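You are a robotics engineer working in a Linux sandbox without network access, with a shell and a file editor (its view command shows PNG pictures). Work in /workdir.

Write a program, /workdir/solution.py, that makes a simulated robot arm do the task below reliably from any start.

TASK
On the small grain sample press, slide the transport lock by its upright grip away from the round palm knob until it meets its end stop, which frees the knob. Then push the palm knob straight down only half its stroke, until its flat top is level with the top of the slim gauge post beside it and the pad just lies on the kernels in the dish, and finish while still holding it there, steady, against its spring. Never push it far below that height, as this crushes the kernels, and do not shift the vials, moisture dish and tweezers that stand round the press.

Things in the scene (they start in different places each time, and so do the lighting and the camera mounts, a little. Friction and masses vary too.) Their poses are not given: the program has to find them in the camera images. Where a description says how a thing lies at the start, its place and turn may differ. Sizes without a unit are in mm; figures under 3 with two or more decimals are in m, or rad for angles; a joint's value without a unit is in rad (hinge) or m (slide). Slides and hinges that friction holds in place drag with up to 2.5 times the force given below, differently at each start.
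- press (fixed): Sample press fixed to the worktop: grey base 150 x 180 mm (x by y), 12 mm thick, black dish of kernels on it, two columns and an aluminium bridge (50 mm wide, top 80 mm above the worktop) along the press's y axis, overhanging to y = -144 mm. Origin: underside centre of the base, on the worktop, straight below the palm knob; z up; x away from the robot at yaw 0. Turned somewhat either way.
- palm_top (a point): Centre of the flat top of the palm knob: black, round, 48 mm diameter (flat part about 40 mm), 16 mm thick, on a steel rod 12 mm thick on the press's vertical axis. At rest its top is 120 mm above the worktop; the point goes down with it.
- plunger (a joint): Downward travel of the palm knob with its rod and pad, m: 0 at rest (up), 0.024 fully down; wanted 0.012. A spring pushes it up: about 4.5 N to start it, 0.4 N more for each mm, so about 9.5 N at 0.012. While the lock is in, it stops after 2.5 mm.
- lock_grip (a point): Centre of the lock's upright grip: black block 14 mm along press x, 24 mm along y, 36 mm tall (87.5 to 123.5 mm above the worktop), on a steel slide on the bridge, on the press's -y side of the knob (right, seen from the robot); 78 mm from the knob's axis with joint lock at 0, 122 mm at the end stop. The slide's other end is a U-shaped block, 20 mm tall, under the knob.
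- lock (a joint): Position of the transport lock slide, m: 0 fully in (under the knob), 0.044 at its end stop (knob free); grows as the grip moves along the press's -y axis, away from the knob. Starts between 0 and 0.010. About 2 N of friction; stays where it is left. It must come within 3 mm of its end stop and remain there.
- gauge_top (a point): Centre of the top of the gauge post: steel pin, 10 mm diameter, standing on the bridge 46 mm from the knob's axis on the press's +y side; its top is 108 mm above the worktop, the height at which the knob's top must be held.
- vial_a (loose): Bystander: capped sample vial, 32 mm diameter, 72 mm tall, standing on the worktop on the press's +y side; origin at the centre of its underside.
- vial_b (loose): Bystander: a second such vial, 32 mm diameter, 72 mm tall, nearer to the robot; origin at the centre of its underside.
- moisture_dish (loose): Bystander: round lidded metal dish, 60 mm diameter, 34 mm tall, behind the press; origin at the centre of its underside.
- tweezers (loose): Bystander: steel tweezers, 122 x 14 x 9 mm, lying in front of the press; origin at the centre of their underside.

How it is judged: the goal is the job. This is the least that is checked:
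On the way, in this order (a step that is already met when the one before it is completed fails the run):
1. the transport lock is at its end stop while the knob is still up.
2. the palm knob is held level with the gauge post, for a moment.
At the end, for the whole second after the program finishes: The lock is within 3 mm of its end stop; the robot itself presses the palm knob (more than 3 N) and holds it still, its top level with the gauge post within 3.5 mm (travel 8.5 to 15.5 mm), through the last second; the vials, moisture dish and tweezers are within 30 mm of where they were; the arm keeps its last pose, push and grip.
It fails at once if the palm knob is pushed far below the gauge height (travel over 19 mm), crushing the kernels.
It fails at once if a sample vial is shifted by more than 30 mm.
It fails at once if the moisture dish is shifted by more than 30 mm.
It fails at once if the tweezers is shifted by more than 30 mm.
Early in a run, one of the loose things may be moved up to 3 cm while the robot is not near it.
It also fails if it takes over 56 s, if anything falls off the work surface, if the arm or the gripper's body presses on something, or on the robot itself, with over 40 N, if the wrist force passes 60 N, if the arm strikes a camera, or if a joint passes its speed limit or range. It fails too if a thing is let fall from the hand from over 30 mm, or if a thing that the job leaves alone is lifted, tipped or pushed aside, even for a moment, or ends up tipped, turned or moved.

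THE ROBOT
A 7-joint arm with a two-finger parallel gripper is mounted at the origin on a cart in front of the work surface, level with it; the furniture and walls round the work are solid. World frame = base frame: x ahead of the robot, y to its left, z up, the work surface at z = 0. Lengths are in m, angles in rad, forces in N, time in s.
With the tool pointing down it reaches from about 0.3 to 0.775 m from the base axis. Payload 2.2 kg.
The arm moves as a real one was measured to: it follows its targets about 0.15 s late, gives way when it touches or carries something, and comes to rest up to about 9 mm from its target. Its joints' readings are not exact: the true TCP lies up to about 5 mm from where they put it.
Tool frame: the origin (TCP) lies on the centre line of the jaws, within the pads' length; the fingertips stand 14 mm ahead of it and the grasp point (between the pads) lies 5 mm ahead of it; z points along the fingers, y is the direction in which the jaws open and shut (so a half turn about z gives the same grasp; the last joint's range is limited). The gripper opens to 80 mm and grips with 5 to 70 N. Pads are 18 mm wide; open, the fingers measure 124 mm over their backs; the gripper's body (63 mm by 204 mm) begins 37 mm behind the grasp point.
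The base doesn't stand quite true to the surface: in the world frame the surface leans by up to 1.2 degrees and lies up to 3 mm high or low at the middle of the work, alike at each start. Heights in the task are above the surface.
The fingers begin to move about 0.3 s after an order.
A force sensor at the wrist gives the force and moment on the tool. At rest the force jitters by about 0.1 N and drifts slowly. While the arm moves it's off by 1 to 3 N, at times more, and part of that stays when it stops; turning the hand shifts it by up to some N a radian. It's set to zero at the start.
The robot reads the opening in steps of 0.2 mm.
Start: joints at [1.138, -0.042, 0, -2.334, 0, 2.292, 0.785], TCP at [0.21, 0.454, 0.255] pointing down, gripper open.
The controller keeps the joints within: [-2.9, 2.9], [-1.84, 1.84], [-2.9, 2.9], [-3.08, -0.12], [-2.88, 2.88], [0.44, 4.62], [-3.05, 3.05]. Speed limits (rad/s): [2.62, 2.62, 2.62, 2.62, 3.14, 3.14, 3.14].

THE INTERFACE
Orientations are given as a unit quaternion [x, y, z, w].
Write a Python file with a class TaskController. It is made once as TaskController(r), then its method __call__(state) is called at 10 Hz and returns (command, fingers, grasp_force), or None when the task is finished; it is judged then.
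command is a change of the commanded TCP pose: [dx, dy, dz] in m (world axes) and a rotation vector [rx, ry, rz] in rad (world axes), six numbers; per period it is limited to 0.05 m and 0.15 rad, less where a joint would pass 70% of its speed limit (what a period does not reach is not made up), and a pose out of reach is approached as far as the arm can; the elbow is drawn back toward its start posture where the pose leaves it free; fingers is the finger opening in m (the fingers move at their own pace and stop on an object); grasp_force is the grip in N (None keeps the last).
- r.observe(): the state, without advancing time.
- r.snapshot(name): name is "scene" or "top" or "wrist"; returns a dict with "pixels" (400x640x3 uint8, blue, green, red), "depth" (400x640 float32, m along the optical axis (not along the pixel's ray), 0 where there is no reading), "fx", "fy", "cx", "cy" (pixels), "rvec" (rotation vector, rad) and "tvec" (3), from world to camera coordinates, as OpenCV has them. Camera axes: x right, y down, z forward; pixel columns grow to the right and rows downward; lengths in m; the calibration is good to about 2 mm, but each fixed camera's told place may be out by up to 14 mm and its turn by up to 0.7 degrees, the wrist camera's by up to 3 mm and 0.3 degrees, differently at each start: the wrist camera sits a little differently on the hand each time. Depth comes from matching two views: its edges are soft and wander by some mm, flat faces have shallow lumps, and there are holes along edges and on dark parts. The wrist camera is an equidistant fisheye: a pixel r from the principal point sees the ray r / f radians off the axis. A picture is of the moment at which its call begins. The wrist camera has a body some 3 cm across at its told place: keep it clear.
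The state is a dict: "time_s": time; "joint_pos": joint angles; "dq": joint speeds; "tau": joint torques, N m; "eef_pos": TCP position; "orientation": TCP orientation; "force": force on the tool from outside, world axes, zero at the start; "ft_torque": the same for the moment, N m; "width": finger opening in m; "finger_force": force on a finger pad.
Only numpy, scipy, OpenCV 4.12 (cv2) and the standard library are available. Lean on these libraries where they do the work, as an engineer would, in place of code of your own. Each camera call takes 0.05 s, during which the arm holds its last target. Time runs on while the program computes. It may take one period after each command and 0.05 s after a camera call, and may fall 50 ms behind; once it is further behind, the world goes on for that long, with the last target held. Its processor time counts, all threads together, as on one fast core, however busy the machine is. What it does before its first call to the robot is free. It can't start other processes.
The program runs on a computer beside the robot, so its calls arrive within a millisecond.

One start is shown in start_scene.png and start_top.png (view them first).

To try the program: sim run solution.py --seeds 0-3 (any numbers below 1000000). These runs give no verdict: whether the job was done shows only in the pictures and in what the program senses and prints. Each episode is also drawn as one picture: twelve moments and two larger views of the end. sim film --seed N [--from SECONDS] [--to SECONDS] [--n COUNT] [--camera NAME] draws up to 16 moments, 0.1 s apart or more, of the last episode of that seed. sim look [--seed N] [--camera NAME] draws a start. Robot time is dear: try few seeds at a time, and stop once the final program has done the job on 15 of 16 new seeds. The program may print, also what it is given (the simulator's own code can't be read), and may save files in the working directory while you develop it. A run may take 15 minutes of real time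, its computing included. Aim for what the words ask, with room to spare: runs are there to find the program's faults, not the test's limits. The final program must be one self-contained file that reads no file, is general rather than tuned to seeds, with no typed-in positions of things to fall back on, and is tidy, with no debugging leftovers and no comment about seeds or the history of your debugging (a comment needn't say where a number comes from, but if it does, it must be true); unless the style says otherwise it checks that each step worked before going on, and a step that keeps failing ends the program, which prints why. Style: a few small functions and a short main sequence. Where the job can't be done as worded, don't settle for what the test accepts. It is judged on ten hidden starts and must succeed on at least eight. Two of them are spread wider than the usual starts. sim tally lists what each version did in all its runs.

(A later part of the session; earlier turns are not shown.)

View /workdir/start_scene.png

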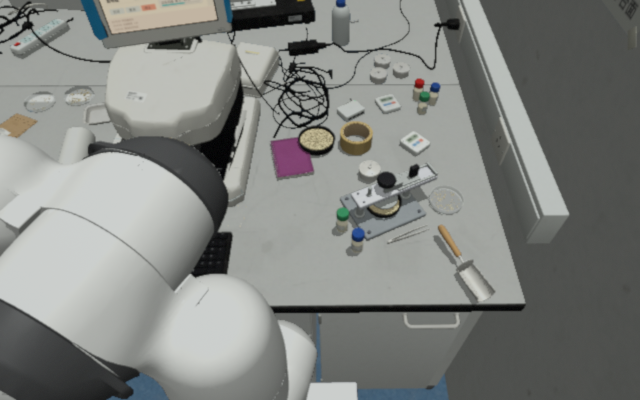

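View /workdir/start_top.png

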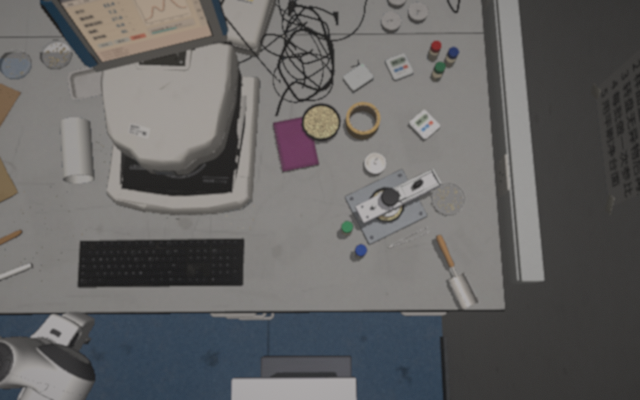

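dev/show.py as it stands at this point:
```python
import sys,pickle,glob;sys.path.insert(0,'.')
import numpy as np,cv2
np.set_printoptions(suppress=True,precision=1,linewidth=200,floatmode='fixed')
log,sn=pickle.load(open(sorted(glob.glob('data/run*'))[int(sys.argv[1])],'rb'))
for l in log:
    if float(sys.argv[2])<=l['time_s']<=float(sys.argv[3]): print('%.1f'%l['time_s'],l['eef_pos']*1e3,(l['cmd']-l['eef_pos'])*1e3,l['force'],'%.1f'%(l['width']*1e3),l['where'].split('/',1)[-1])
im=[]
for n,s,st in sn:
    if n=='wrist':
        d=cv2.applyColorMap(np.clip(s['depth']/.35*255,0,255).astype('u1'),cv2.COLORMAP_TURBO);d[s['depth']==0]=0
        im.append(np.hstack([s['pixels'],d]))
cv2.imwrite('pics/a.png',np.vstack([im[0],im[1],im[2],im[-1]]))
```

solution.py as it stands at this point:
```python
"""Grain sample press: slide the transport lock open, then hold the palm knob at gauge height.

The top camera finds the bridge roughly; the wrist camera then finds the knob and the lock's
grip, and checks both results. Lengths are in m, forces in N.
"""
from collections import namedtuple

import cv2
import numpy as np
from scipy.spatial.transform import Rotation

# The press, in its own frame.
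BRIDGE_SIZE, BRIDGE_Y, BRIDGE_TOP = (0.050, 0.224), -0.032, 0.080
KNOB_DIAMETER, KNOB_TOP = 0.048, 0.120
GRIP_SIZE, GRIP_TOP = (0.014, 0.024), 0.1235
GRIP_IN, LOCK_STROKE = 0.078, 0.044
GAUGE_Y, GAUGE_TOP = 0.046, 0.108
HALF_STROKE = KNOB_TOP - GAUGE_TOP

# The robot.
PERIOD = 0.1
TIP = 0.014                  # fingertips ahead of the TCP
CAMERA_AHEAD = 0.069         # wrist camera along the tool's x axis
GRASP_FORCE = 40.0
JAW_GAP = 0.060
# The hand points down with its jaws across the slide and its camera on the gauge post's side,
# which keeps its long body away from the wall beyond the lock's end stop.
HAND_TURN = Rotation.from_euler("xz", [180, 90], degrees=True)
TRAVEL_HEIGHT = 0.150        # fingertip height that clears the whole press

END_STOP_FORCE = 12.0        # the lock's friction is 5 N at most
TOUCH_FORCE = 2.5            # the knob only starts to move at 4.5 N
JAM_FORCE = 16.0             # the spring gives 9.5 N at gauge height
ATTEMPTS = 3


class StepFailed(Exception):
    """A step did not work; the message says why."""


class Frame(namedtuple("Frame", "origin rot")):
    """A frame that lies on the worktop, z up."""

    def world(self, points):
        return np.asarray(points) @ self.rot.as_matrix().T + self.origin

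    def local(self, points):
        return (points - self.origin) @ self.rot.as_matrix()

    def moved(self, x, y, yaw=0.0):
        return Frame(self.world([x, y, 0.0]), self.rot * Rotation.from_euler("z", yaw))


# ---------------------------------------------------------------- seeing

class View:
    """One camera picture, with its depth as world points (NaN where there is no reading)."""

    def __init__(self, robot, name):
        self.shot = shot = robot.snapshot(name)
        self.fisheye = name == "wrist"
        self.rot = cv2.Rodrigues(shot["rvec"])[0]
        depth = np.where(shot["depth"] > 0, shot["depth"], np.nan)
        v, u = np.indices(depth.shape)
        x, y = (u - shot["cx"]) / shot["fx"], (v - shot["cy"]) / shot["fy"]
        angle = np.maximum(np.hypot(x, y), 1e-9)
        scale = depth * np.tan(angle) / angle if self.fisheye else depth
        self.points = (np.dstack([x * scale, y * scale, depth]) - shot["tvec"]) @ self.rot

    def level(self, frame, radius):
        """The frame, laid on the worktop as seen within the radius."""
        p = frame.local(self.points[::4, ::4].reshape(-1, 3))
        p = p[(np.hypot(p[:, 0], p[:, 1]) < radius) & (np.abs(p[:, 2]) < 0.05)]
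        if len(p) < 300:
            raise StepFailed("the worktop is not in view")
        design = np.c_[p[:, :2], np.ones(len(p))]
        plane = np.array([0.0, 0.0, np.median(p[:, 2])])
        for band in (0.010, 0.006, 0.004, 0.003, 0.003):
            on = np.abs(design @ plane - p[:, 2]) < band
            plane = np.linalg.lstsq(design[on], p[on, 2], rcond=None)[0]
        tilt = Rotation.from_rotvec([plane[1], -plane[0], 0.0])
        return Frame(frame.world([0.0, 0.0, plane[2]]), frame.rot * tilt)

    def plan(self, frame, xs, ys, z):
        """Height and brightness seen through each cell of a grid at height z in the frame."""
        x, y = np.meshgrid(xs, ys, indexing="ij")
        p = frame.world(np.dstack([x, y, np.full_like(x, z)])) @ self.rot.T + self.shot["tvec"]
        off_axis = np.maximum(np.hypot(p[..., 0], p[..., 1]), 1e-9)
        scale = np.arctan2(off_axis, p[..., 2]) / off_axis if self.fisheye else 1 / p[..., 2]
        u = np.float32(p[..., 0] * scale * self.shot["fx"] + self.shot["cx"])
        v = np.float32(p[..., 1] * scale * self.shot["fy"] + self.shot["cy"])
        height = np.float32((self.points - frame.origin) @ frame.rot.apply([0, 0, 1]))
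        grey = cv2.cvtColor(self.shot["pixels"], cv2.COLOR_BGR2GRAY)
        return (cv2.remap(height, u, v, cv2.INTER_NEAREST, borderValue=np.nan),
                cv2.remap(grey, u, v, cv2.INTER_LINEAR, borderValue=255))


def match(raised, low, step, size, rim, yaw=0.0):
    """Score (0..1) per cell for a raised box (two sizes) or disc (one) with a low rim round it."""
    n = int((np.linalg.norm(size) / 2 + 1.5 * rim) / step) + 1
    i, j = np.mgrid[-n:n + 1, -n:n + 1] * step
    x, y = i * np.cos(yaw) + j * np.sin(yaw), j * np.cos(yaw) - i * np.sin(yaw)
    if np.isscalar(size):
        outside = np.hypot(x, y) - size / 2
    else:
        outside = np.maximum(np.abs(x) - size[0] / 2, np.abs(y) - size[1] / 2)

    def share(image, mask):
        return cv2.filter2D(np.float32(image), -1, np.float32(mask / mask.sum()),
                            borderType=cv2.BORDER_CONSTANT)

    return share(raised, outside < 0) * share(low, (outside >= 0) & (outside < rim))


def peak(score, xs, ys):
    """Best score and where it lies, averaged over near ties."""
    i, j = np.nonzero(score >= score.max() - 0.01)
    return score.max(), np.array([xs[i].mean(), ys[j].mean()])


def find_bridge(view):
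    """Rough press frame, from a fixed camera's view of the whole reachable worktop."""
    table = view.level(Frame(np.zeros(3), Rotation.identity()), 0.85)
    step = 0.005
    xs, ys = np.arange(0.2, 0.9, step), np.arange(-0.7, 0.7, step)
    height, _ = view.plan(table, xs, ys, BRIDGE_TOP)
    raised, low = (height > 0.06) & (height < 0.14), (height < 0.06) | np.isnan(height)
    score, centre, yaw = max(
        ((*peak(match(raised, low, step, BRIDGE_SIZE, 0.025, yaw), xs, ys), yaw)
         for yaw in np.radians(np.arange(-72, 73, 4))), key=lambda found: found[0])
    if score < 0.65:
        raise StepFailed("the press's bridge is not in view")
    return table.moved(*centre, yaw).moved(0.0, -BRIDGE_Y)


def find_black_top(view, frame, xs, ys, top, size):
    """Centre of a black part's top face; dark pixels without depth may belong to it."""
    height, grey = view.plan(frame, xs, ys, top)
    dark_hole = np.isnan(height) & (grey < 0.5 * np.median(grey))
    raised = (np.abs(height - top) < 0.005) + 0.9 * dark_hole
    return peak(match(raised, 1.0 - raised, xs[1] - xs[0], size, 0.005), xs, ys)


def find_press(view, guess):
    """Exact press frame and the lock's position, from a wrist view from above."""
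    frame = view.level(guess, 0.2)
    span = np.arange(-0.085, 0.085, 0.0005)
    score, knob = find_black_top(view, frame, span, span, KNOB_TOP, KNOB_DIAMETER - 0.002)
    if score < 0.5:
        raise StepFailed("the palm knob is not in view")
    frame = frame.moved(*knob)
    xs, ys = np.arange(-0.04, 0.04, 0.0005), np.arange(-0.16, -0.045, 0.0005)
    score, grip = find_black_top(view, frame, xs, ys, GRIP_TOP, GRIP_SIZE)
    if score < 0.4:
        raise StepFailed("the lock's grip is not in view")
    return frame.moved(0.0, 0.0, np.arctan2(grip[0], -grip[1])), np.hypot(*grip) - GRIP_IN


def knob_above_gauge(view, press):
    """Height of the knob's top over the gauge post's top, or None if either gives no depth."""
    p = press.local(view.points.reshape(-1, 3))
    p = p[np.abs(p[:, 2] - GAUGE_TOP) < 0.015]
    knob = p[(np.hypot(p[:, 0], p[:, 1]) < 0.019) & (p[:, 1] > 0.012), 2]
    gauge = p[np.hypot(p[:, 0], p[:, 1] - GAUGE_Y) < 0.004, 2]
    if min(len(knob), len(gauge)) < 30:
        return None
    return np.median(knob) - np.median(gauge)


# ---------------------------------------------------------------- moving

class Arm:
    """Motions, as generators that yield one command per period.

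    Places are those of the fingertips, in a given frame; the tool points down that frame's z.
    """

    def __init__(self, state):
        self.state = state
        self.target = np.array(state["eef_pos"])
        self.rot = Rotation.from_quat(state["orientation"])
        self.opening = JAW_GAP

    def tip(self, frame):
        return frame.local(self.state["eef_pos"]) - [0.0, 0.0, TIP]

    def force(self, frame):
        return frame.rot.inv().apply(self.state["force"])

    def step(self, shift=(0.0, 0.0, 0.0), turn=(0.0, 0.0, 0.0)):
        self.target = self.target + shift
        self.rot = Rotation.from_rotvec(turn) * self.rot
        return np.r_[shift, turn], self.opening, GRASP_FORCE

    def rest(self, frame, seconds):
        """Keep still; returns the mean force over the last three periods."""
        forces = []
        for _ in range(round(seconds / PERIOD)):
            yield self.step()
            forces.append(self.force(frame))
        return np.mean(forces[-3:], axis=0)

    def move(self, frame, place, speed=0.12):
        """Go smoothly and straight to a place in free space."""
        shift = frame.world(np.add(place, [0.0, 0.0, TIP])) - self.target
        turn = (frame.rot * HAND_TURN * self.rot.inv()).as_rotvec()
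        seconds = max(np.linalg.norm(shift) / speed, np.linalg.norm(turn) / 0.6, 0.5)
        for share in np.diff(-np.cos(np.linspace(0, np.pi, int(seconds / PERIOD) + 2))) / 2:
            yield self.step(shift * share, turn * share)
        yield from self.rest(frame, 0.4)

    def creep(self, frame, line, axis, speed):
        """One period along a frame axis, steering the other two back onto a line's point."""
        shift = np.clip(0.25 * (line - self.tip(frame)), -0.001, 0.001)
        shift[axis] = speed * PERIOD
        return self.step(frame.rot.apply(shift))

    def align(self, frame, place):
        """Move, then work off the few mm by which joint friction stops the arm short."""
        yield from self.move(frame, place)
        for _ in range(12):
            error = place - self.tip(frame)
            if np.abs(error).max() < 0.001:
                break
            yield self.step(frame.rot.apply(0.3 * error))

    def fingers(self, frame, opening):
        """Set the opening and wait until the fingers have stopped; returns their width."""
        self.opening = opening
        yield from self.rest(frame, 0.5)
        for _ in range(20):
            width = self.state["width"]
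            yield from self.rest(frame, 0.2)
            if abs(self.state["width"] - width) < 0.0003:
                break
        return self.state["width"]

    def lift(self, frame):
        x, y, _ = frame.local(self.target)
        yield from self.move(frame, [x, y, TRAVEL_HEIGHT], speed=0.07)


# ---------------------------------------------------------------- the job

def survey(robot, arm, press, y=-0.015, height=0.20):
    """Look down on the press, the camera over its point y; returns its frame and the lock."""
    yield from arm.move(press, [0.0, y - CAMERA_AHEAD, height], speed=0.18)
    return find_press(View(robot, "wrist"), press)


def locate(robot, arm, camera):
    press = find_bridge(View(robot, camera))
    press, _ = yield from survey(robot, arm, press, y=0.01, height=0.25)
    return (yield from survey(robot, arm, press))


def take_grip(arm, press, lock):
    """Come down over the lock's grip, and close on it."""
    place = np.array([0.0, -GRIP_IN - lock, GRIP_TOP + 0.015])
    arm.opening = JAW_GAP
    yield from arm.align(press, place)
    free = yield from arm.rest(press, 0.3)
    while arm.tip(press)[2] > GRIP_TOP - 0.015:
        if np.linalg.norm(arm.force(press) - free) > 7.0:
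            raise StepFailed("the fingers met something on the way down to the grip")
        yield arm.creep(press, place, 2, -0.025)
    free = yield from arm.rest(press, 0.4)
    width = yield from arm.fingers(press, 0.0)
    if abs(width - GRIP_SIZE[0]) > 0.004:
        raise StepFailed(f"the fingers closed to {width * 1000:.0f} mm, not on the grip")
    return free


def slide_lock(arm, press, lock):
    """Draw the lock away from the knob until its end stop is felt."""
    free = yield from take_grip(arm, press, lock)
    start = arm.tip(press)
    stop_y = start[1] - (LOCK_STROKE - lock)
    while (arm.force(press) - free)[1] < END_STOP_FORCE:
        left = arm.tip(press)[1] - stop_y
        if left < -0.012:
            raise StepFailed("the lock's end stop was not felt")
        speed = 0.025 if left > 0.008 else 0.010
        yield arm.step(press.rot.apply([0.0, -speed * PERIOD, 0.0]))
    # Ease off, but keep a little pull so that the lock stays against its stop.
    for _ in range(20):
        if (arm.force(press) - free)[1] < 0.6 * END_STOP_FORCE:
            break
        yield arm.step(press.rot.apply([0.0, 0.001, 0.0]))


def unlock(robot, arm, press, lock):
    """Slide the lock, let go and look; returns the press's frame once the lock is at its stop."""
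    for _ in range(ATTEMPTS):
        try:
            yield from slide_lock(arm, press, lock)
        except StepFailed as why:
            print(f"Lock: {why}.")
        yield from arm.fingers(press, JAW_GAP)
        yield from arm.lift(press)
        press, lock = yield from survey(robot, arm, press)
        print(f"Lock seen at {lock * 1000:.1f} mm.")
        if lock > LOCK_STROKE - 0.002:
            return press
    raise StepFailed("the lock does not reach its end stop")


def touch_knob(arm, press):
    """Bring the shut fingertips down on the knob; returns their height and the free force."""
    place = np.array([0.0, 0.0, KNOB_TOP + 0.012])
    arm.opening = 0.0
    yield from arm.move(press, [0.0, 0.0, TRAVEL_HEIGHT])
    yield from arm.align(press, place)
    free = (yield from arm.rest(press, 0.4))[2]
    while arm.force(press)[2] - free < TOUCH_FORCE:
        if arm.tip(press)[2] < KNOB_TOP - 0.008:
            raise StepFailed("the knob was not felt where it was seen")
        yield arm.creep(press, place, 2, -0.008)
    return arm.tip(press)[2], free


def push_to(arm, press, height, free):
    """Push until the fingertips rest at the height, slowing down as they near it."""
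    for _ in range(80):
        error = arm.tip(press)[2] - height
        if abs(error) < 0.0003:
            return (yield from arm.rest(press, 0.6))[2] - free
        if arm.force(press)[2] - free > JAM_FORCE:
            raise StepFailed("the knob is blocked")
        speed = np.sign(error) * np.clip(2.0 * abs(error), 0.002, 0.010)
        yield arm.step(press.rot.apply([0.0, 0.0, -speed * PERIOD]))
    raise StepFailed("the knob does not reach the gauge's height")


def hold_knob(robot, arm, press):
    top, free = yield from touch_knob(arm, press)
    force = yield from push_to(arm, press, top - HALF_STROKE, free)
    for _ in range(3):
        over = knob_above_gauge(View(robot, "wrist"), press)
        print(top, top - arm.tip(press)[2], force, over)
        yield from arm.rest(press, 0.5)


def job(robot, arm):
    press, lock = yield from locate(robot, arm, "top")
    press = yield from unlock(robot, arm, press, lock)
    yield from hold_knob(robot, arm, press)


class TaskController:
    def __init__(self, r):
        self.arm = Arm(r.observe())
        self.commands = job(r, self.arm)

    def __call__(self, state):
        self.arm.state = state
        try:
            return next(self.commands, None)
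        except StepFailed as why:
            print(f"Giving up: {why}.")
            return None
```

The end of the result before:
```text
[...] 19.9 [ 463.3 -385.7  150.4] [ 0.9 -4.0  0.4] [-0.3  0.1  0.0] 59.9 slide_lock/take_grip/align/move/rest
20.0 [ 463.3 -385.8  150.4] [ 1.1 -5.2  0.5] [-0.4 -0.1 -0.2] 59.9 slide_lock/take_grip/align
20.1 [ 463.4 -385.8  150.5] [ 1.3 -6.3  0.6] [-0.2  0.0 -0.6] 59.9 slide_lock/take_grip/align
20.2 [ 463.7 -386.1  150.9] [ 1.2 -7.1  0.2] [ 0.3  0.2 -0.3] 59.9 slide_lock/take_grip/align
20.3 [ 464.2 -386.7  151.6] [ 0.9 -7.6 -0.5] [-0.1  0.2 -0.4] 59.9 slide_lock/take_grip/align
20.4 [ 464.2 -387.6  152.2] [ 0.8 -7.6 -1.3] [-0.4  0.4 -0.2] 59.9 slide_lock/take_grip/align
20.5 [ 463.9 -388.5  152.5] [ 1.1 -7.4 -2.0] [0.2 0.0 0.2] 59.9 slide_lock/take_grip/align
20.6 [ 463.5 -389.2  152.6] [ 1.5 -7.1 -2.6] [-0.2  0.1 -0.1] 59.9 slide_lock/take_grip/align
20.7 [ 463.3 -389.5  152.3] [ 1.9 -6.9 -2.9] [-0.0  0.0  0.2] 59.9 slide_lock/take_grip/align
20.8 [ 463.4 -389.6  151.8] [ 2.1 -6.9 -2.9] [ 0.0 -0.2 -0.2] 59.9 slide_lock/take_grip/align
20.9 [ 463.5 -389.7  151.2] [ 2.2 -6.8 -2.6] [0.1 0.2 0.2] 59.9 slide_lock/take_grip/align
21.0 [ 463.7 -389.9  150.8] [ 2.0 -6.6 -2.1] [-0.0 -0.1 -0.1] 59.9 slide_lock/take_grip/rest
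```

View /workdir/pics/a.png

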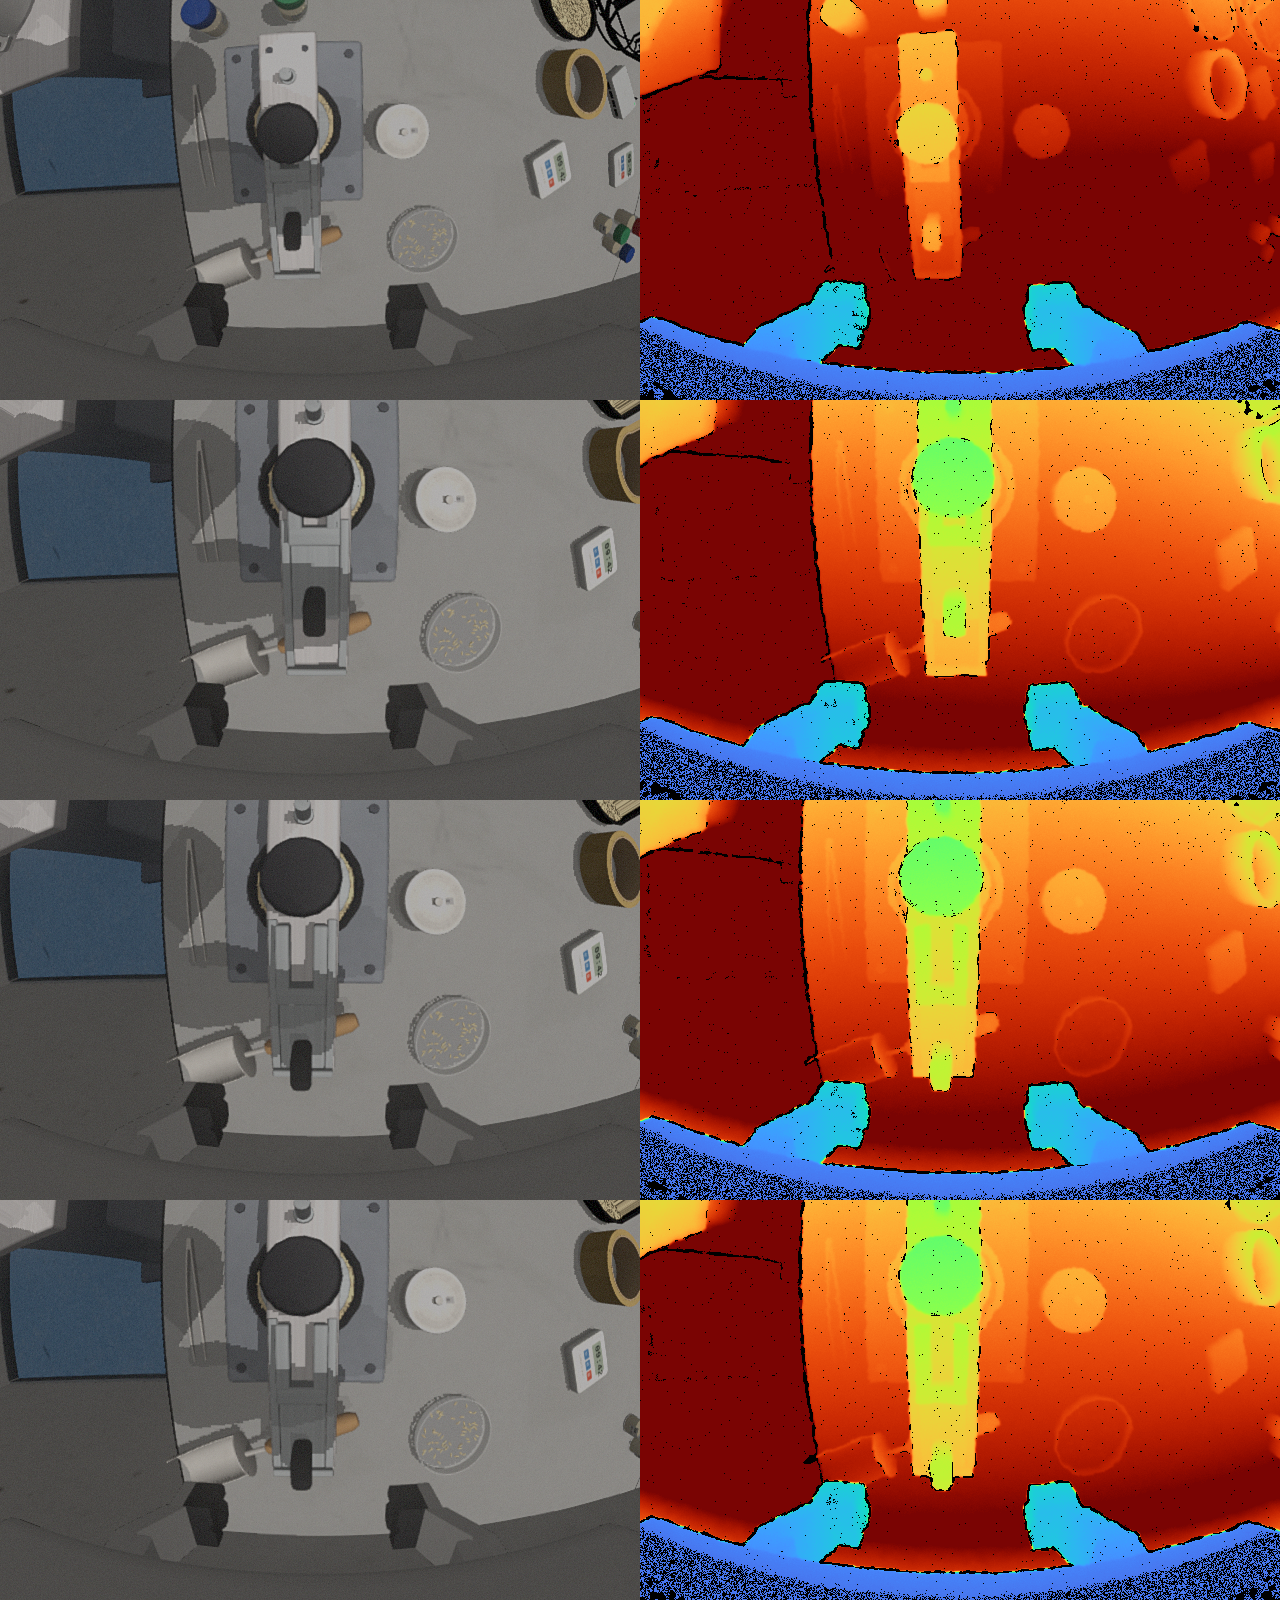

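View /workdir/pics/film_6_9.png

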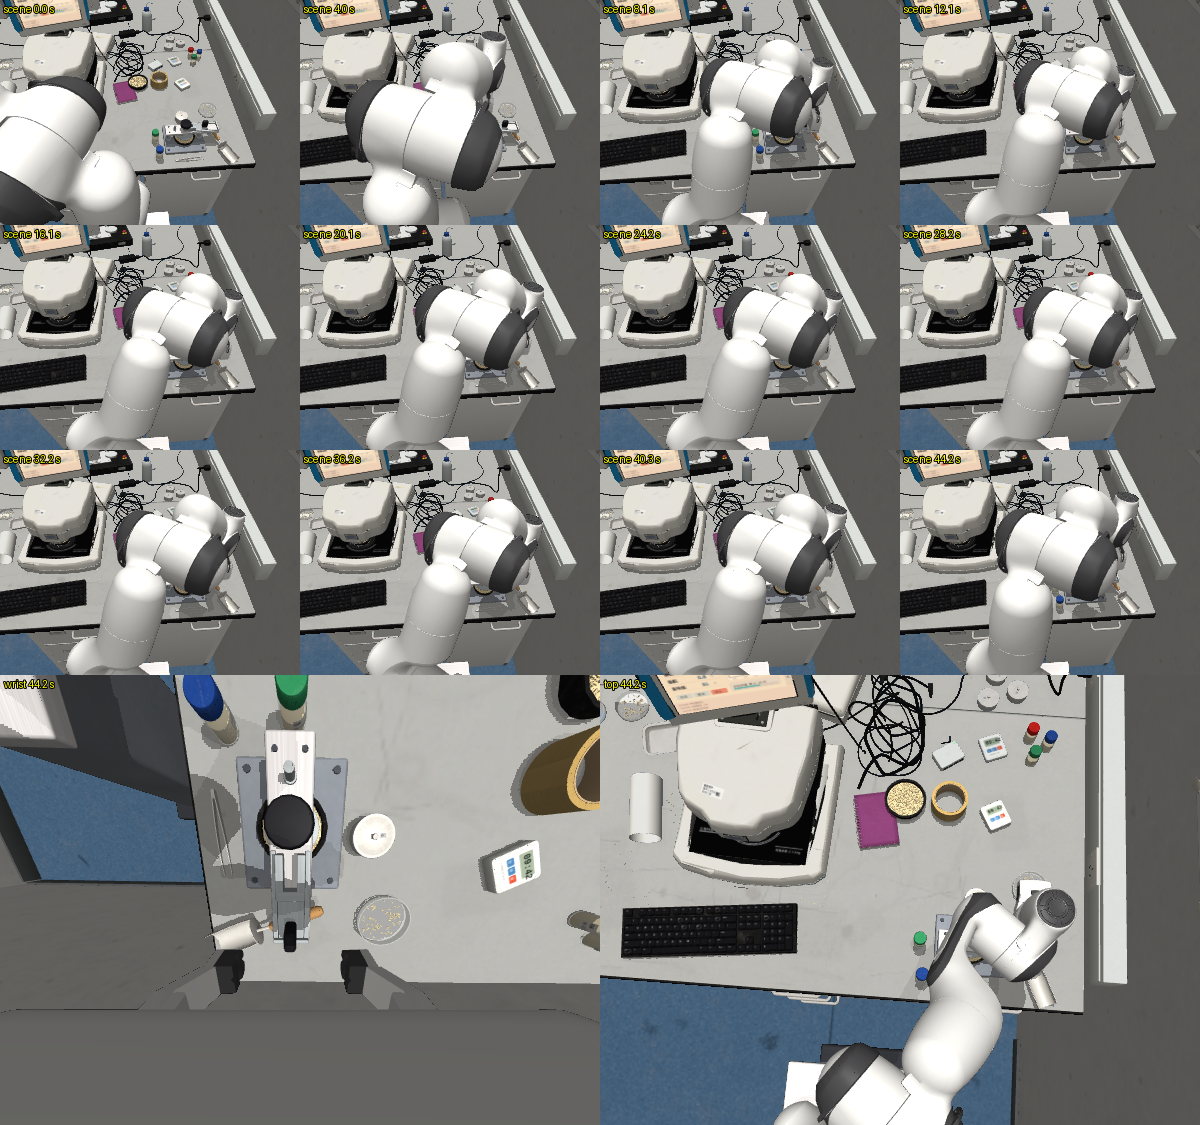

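```bash
cd /workdir; cat > dev/t6.py <<'E'
import sys,pickle,glob,time;sys.path.insert(0,'.')
import solution as S, numpy as np,cv2
np.set_printoptions(suppress=True,precision=1,linewidth=220)
class R:
    def __init__(s,d): s.d=d
    def snapshot(s,n): return s.d
def ev(s,g):
    v=S.View(R(s),'wrist'); fr,l=S.find_press(v,g)
    p=fr.local(v.points.reshape(-1,3)); k=(abs(p[:,0])<.004)&(abs(p[:,2]-.105)<.009)&(abs(p[:,1]+.066+l)<.008)
    ys=-np.arange(.066+l-.008,.066+l+.010,.001)
    _,gr=v.plan(fr,np.arange(-.004,.0041,.001),ys,.0875); pr=gr.mean(0); e=np.argmin(np.diff(np.log(pr)))
    print('tmpl %.1f wall %.1f (%d) foot %.1f'%(l*1e3,-np.median(p[k,1])*1e3-66,k.sum(),-(ys[e]+ys[e+1])*500-66),pr.round().astype(int))
F=[S.find_bridge(S.View(R(pickle.load(open(f,'rb'))['top']),'top')) for f in sorted(glob.glob('data/start*'))]
for f in sorted(glob.glob('data/ex1*')):
    log,sn=pickle.load(open(f,'rb'))
    g=min(F,key=lambda g:np.linalg.norm(g.origin-sn[0][1]['eef_pos']*[1,1,0]))
    for s,st in sn: ev(s,g)
log,sn=pickle.load(open(sorted(glob.glob('data/run*'))[0],'rb'))
g=S.find_bridge(S.View(R(sn[0][1]),'top'))
for n,s,st in sn[1:]: ev(s,g)
E
python3 dev/t6.py
```

```text
tmpl 4.1 wall 6.1 (55) foot 6.6 [144 144 144 134 114 105 106 105  97  95  79  58  48  49  51  51  51  50]
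tmpl 3.3 wall 5.5 (123) foot 6.8 [147 146 146 146 127 114 114 115 114 103 103  84  55  52  53  53  53  52]
tmpl 3.4 wall 6.1 (114) foot 6.9 [136 135 136 136 124 108 111 113 112 100 100  87  66  60  57  56  53  53]
tmpl 2.7 wall 5.5 (229) foot 7.2 [145 145 145 145 141 119 116 117 117 109 106 101  80  59  58  55  50  51]
tmpl -0.5 wall 1.1 (35) foot 2.0 [75 75 76 75 75 75 75 76 76 58 30  9  9 10 13 11  6 11]
tmpl -1.0 wall -0.1 (72) foot 1.5 [81 82 82 81 81 82 81 81 81 83 58 20 13 12 13  9 12 12]
tmpl -0.9 wall 1.2 (81) foot 1.6 [78 78 79 79 79 78 79 79 79 80 66 37 29 27 26 27 26 26]
tmpl -1.7 wall 0.3 (138) foot 1.8 [88 88 88 89 88 88 88 87 88 88 86 60 29 25 26 22 21 22]
tmpl 3.3 wall 5.0 (72) foot 6.8 [ 98  99  99 100 100  99  98  93  90  91  90  81  53  38  39  38  41  40]
tmpl 2.2 wall 4.6 (103) foot 5.7 [93 92 93 92 92 92 92 92 92 91 92 74 47 40 37 39 40 39]
tmpl 40.5 wall 44.0 (134) foot 46.0 [ 91  93  97  99 100  99 100  99  93  90  89  90  84  58  37  37  39  39]
tmpl 40.8 wall 43.7 (138) foot 45.3 [ 93  94  98 100 100 100 100  98  93  91  89  90  82  51  37  39  38  39]
tmpl 40.3 wall 43.7 (134) foot 45.8 [ 92  95  98  99 101  99  99 100  97  93  91  89  87  68  40  37  38  38]
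tmpl 40.8 wall 43.8 (140) foot 45.3 [ 93  95 100  99  99  99  99  99  96  92  90  91  81  54  38  38  39  38]
```

```bash
cd /workdir; python3 - <<'E'
s=open('solution.py').read()
def rep(a,b):
    global s
    assert s.count(a)==1,a
    s=s.replace(a,b)
rep('''    return frame.moved(0.0, 0.0, np.arctan2(grip[0], -grip[1])), np.hypot(*grip) - GRIP_IN
''','''    frame = frame.moved(0.0, 0.0, np.arctan2(grip[0], -grip[1]))
    # Soft depth edges shift the grip's outline, so measure on its face toward the knob.
    p = frame.local(view.points.reshape(-1, 3))
    face = [0.0, GRIP_SIZE[1] / 2 - np.hypot(*grip), GRIP_TOP - 0.018]
    p = p[(np.abs(p - face) < [0.005, 0.012, 0.010]).all(axis=1)]
    if len(p) < 10:
        raise StepFailed("the lock's grip gives no depth")
    return frame, GRIP_SIZE[1] / 2 - np.median(p[:, 1]) - GRIP_IN
''')
rep('''    for _ in range(20):
        if (arm.force(press) - free)[1] < 0.6 * END_STOP_FORCE:
            break
        yield arm.step(press.rot.apply([0.0, 0.001, 0.0]))''','''    for _ in range(6):
        if (arm.force(press) - free)[1] < 0.6 * END_STOP_FORCE:
            break
        yield arm.step(press.rot.apply([0.0, 0.002, 0.0]))''')
rep("speed = 0.025 if left > 0.008 else 0.010","speed = 0.025 if left > 0.008 else 0.015")
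open('solution.py','w').write(s)
E
cat solution.py dev/wrap.py > dev/logged.py; sim run dev/logged.py --seeds 0; python3 dev/show.py -1 19 40
```

View /workdir/pics/a.png

```text
seed 0: ran (30.65 s, 0.15 s of it while the program computed)
  peaks (forces smoothed over 0.04 s; joint_speed as a share of its limit): {'wrist_N': 13.45, 'joint_speed': 0.21}
  printed:
    Lock seen at 44.1 mm.
    0.12078838698165521 0.011997277615799343 9.463551124255492 0.00035193296255102424
    0.12078838698165521 0.01199842903331319 9.463551124255492 0.00024704209502073027
    0.12078838698165521 0.012000481532388696 9.463551124255492 0.0003456779485099676
    /workdir/data/run_1799220325579.pkl
seed 0 drawn, picture: /workdir/pics/film_7_0.png
1 run
19.1 [ 550.7 -251.7  160.9] [ 2.0 -3.9 -0.5] [-0.0 -0.4  0.4] 0.4 touch_knob/move/rest
19.1 [ 550.8 -251.8  160.9] [ 1.9 -3.8 -0.6] [ 0.1 -0.2 -0.1] 0.4 touch_knob/move/rest
19.2 [ 550.8 -251.8  160.9] [ 1.9 -3.8 -0.6] [-0.1  0.0  0.1] 0.4 touch_knob/move/rest
19.4 [ 550.8 -251.9  160.9] [ 1.8 -3.8 -1.8] [ 0.0  0.0 -0.1] 0.4 touch_knob/align/move
19.4 [ 550.8 -251.9  160.9] [ 1.9 -3.9 -5.1] [-0.1  0.2  0.1] 0.4 touch_knob/align/move
19.6 [ 550.6 -252.1  160.2] [ 2.0 -3.8 -8.9] [0.2 0.0 0.2] 0.4 touch_knob/align/move
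19.6 [ 550.2 -252.1  157.0] [  2.4  -3.9 -10.2] [-0.0  0.8  0.7] 0.4 touch_knob/align/move
19.8 [ 549.9 -252.2  151.9] [ 2.8 -3.8 -8.3] [-0.7 -0.1  0.3] 0.4 touch_knob/align/move
19.9 [ 549.9 -252.4  146.8] [ 2.8 -3.7 -4.5] [-0.5 -0.4 -0.8] 0.4 touch_knob/align/move
19.9 [ 550.0 -252.7  143.7] [ 2.6 -3.4 -1.4] [-0.2 -0.4 -0.1] 0.4 touch_knob/align/move/rest
20.1 [ 550.2 -252.8  143.1] [ 2.5 -3.3 -0.8] [-0.2  0.1  0.0] 0.4 touch_knob/align/move/rest
20.1 [ 550.3 -252.9  143.2] [ 2.3 -3.2 -0.9] [0.1 0.2 0.4] 0.4 touch_knob/align/move/rest
20.2 [ 550.3 -253.0  143.2] [ 2.3 -3.1 -0.9] [-0.1  0.4  0.1] 0.4 touch_knob/align/move/rest
20.4 [ 550.3 -253.1  143.2] [ 3.1 -3.9 -1.1] [-0.1  0.3  0.2] 0.4 touch_knob/align
20.4 [ 550.3 -253.4  143.2] [ 3.8 -4.6 -1.4] [-0.0  0.4  0.1] 0.4 touch_knob/align
20.6 [ 550.2 -253.9  143.3] [ 4.6 -4.8 -1.7] [ 0.1  0.1 -0.1] 0.4 touch_knob/align
20.6 [ 550.0 -254.5  143.3] [ 5.5 -4.9 -2.1] [ 0.3  0.1 -0.1] 0.4 touch_knob/align
20.8 [ 550.1 -255.0  143.6] [ 6.2 -4.9 -2.6] [-0.2  0.2 -0.2] 0.4 touch_knob/align
20.9 [ 550.6 -255.4  143.8] [ 6.5 -4.8 -3.2] [-0.0  0.0  0.5] 0.4 touch_knob/align
20.9 [ 551.4 -255.7  143.6] [ 6.4 -4.7 -3.4] [-0.3  0.1  0.1] 0.4 touch_knob/align
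21.1 [ 552.1 -256.0  143.0] [ 6.1 -4.6 -3.2] [-0.3  0.2  0.0] 0.4 touch_knob/align
21.1 [ 552.6 -256.2  142.4] [ 5.5 -4.3 -2.6] [0.1 0.3 0.2] 0.4 touch_knob/rest
21.2 [ 553.0 -256.3  141.9] [ 5.1 -4.2 -2.2] [0.2 0.2 0.2] 0.4 touch_knob/rest
21.4 [ 553.1 -256.4  141.9] [ 5.0 -4.1 -2.1] [-0.2  0.3  0.2] 0.4 touch_knob/rest
21.4 [ 553.2 -256.5  141.9] [ 4.9 -4.0 -2.2] [-0.0  0.3  0.2] 0.4 touch_knob/rest
21.6 [ 553.2 -256.5  142.0] [ 4.8 -3.9 -3.0] [-0.3  0.5  0.1] 0.4 touch_knob
21.6 [ 553.2 -256.5  141.8] [ 4.7 -3.8 -3.6] [-0.1  0.7  0.2] 0.4 touch_knob
21.8 [ 553.0 -256.4  141.1] [ 4.7 -3.8 -3.8] [-0.0  0.9  0.1] 0.4 touch_knob
21.9 [ 552.8 -256.4  140.2] [ 4.8 -3.8 -3.7] [0.5 0.4 0.6] 0.4 touch_knob
21.9 [ 552.8 -256.4  139.3] [ 4.8 -3.8 -3.5] [0.0 0.5 0.3] 0.4 touch_knob
22.1 [ 552.8 -256.4  138.4] [ 4.7 -3.8 -3.5] [-0.2  0.3  0.3] 0.4 touch_knob
22.1 [ 552.8 -256.4  137.7] [ 4.7 -3.7 -3.5] [-0.1  0.3 -0.1] 0.4 touch_knob
22.2 [ 552.8 -256.4  136.9] [ 4.7 -3.7 -3.6] [-0.4  0.2  0.1] 0.4 touch_knob
22.4 [ 552.8 -256.4  136.1] [ 4.6 -3.7 -3.6] [-0.2  0.6 -0.0] 0.4 touch_knob
22.4 [ 552.8 -256.4  135.3] [ 4.6 -3.7 -3.6] [-0.0  0.5  0.2] 0.4 touch_knob
22.6 [ 552.8 -256.4  134.5] [ 4.6 -3.6 -3.6] [-0.1  0.2 -0.1] 0.4 touch_knob
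22.6 [ 552.8 -256.4  133.7] [ 4.5 -3.6 -3.6] [-0.3  0.1  0.2] 0.4 touch_knob
22.8 [ 552.8 -256.4  132.9] [ 4.5 -3.6 -3.6] [-0.0  0.2  0.1] 0.4 touch_knob
22.9 [ 552.8 -256.4  132.1] [ 4.5 -3.6 -3.6] [ 0.3  0.5 -0.1] 0.4 touch_knob
22.9 [ 552.8 -256.4  131.4] [ 4.4 -3.6 -3.6] [-0.3  0.5  0.1] 0.4 touch_knob
23.1 [ 552.8 -256.5  131.1] [ 4.4 -3.5 -4.2] [-1.7  0.7  3.0] 0.4 touch_knob
23.1 [ 552.8 -256.5  131.1] [ 4.4 -3.5 -5.2] [-1.5  0.8  2.7] 0.4 push_to
23.2 [ 552.8 -256.5  131.1] [ 4.4 -3.6 -6.2] [-1.5  0.9  3.2] 0.4 push_to
23.4 [ 552.8 -256.5  131.1] [ 4.4 -3.6 -7.1] [-1.6  1.0  4.1] 0.4 push_to
23.4 [ 552.8 -256.5  131.0] [ 4.4 -3.6 -8.1] [-1.8  1.0  4.9] 0.4 push_to
23.6 [ 552.8 -256.5  130.8] [ 4.4 -3.7 -8.9] [-1.4  1.0  5.1] 0.4 push_to
23.6 [ 552.8 -256.5  130.2] [ 4.4 -3.7 -9.3] [-1.9  0.7  5.0] 0.4 push_to
23.8 [ 552.8 -256.5  129.3] [ 4.4 -3.7 -9.4] [-2.0  1.1  5.6] 0.4 push_to
23.9 [ 552.8 -256.5  128.5] [ 4.4 -3.7 -9.5] [-1.6  1.3  5.8] 0.4 push_to
23.9 [ 552.8 -256.5  127.8] [ 4.4 -3.8 -9.8] [-1.5  1.2  5.9] 0.4 push_to
24.1 [ 552.8 -256.5  127.1] [  4.4  -3.8 -10.2] [-2.1  1.6  5.9] 0.4 push_to
24.1 [ 552.9 -256.5  126.5] [  4.3  -3.8 -10.5] [-2.0  1.5  6.6] 0.4 push_to
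24.2 [ 552.9 -256.5  125.7] [  4.3  -3.8 -10.8] [-1.6  1.5  6.9] 0.4 push_to
24.4 [ 552.9 -256.5  125.0] [  4.3  -3.9 -11.1] [-2.0  1.3  7.5] 0.4 push_to
24.4 [ 552.9 -256.5  124.3] [  4.3  -3.9 -11.4] [-2.5  1.2  7.7] 0.4 push_to
24.6 [ 552.9 -256.4  123.6] [  4.3  -3.9 -11.7] [-2.3  1.6  7.9] 0.4 push_to
24.6 [ 552.9 -256.4  122.9] [  4.3  -4.0 -11.8] [-2.7  1.9  8.2] 0.4 push_to
24.8 [ 552.9 -256.4  122.2] [  4.3  -4.0 -11.9] [-3.0  1.8  8.2] 0.4 push_to
24.9 [ 552.9 -256.4  121.6] [  4.3  -4.0 -12.0] [-2.6  1.9  8.4] 0.4 push_to
24.9 [ 552.9 -256.4  121.2] [  4.3  -4.0 -12.0] [-2.7  2.0  8.6] 0.4 push_to
25.1 [ 552.9 -256.4  120.8] [  4.3  -4.0 -12.1] [-2.7  1.9  8.7] 0.4 push_to
25.1 [ 552.9 -256.4  120.5] [  4.3  -4.0 -12.1] [-2.8  1.8  8.8] 0.4 push_to
25.2 [ 552.9 -256.4  120.3] [  4.3  -4.0 -12.2] [-2.6  1.7  9.0] 0.4 push_to
25.4 [ 552.9 -256.4  120.1] [  4.3  -4.0 -12.2] [-3.1  2.0  9.0] 0.4 push_to
25.4 [ 552.9 -256.4  119.9] [  4.3  -4.1 -12.2] [-2.8  2.1  9.1] 0.4 push_to
25.6 [ 552.9 -256.4  119.7] [  4.3  -4.1 -12.3] [-2.8  1.9  9.1] 0.4 push_to
25.6 [ 552.9 -256.4  119.6] [  4.3  -4.1 -12.3] [-2.7  2.0  9.2] 0.4 push_to
25.8 [ 552.9 -256.4  119.5] [  4.3  -4.1 -12.4] [-2.9  2.0  9.6] 0.4 push_to
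25.9 [ 552.9 -256.4  119.3] [  4.3  -4.1 -12.4] [-2.8  2.0  9.5] 0.4 push_to
25.9 [ 552.9 -256.4  119.2] [  4.3  -4.1 -12.3] [-2.8  2.1  9.6] 0.4 push_to/rest
26.1 [ 552.9 -256.4  119.1] [  4.3  -4.1 -12.2] [-2.8  2.0  9.7] 0.4 push_to/rest
26.1 [ 552.9 -256.4  119.1] [  4.3  -4.1 -12.2] [-2.8  2.0  9.6] 0.4 push_to/rest
26.2 [ 552.9 -256.4  119.1] [  4.3  -4.1 -12.2] [-2.8  2.1  9.7] 0.4 push_to/rest
26.4 [ 552.9 -256.4  119.1] [  4.3  -4.1 -12.2] [-2.8  2.1  9.6] 0.4 push_to/rest
26.4 [ 552.9 -256.4  119.1] [  4.3  -4.1 -12.2] [-2.9  2.1  9.6] 0.4 push_to/rest
26.6 [ 552.9 -256.4  119.1] [  4.3  -4.1 -12.2] [-2.9  2.0  9.6] 0.4 rest
26.7 [ 552.9 -256.4  119.1] [  4.3  -4.1 -12.2] [-2.8  2.1  9.6] 0.4 rest
26.8 [ 552.9 -256.4  119.1] [  4.3  -4.1 -12.2] [-2.9  2.0  9.6] 0.4 rest
26.9 [ 552.9 -256.4  119.1] [  4.3  -4.1 -12.2] [-2.9  2.0  9.7] 0.4 rest
27.0 [ 552.9 -256.4  119.1] [  4.3  -4.1 -12.2] [-2.9  2.1  9.7] 0.4 rest
27.1 [ 552.9 -256.4  119.1] [  4.3  -4.1 -12.2] [-2.8  2.0  9.7] 0.4 rest
27.2 [ 552.9 -256.4  119.1] [  4.3  -4.1 -12.2] [-2.8  2.0  9.6] 0.4 rest
27.4 [ 552.9 -256.4  119.1] [  4.3  -4.1 -12.2] [-2.8  2.0  9.6] 0.4 rest
27.4 [ 552.9 -256.4  119.1] [  4.3  -4.1 -12.2] [-2.9  2.0  9.6] 0.4 rest
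27.6 [ 552.9 -256.4  119.1] [  4.3  -4.1 -12.2] [-2.9  2.1  9.6] 0.4 rest
27.7 [ 552.9 -256.4  119.1] [  4.3  -4.1 -12.2] [-2.8  2.0  9.6] 0.4 rest
27.8 [ 552.9 -256.4  119.1] [  4.3  -4.1 -12.2] [-2.8  2.1  9.6] 0.4 rest
27.9 [ 552.9 -256.4  119.1] [  4.3  -4.1 -12.2] [-2.9  2.0  9.7] 0.4 rest
28.0 [ 552.9 -256.4  119.1] [  4.3  -4.1 -12.2] [-2.8  2.1  9.6] 0.4 rest
28.1 [ 552.9 -256.4  119.1] [  4.3  -4.1 -12.2] [-2.8  2.0  9.7] 0.4 rest
28.2 [ 552.9 -256.4  119.1] [  4.3  -4.1 -12.2] [-2.9  2.1  9.6] 0.4 
28.3 [ 552.9 -256.4  119.1] [  4.3  -4.1 -12.2] [-2.8  2.1  9.6] 0.4 
28.4 [ 552.9 -256.4  119.1] [  4.3  -4.1 -12.2] [-2.8  2.1  9.6] 0.4 
28.5 [ 552.9 -256.4  119.1] [  4.3  -4.1 -12.2] [-2.9  2.0  9.6] 0.4 
28.6 [ 552.9 -256.4  119.1] [  4.3  -4.1 -12.2] [-2.7  2.1  9.6] 0.4 
28.7 [ 552.9 -256.4  119.1] [  4.3  -4.1 -12.2] [-2.8  2.0  9.6] 0.4 
28.8 [ 552.9 -256.4  119.1] [  4.3  -4.1 -12.2] [-2.8  2.1  9.6] 0.4 
28.9 [ 552.9 -256.4  119.1] [  4.3  -4.1 -12.2] [-2.8  2.0  9.7] 0.4 
29.0 [ 552.9 -256.4  119.1] [  4.3  -4.1 -12.2] [-2.7  2.1  9.7] 0.4 
29.1 [ 552.9 -256.4  119.1] [  4.3  -4.1 -12.2] [-2.9  2.1  9.6] 0.4 
29.2 [ 552.9 -256.4  119.1] [  4.3  -4.1 -12.2] [-2.8  2.0  9.7] 0.4 
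29.3 [ 552.9 -256.4  119.1] [  4.3  -4.1 -12.2] [-2.8  2.1  9.6] 0.4
```

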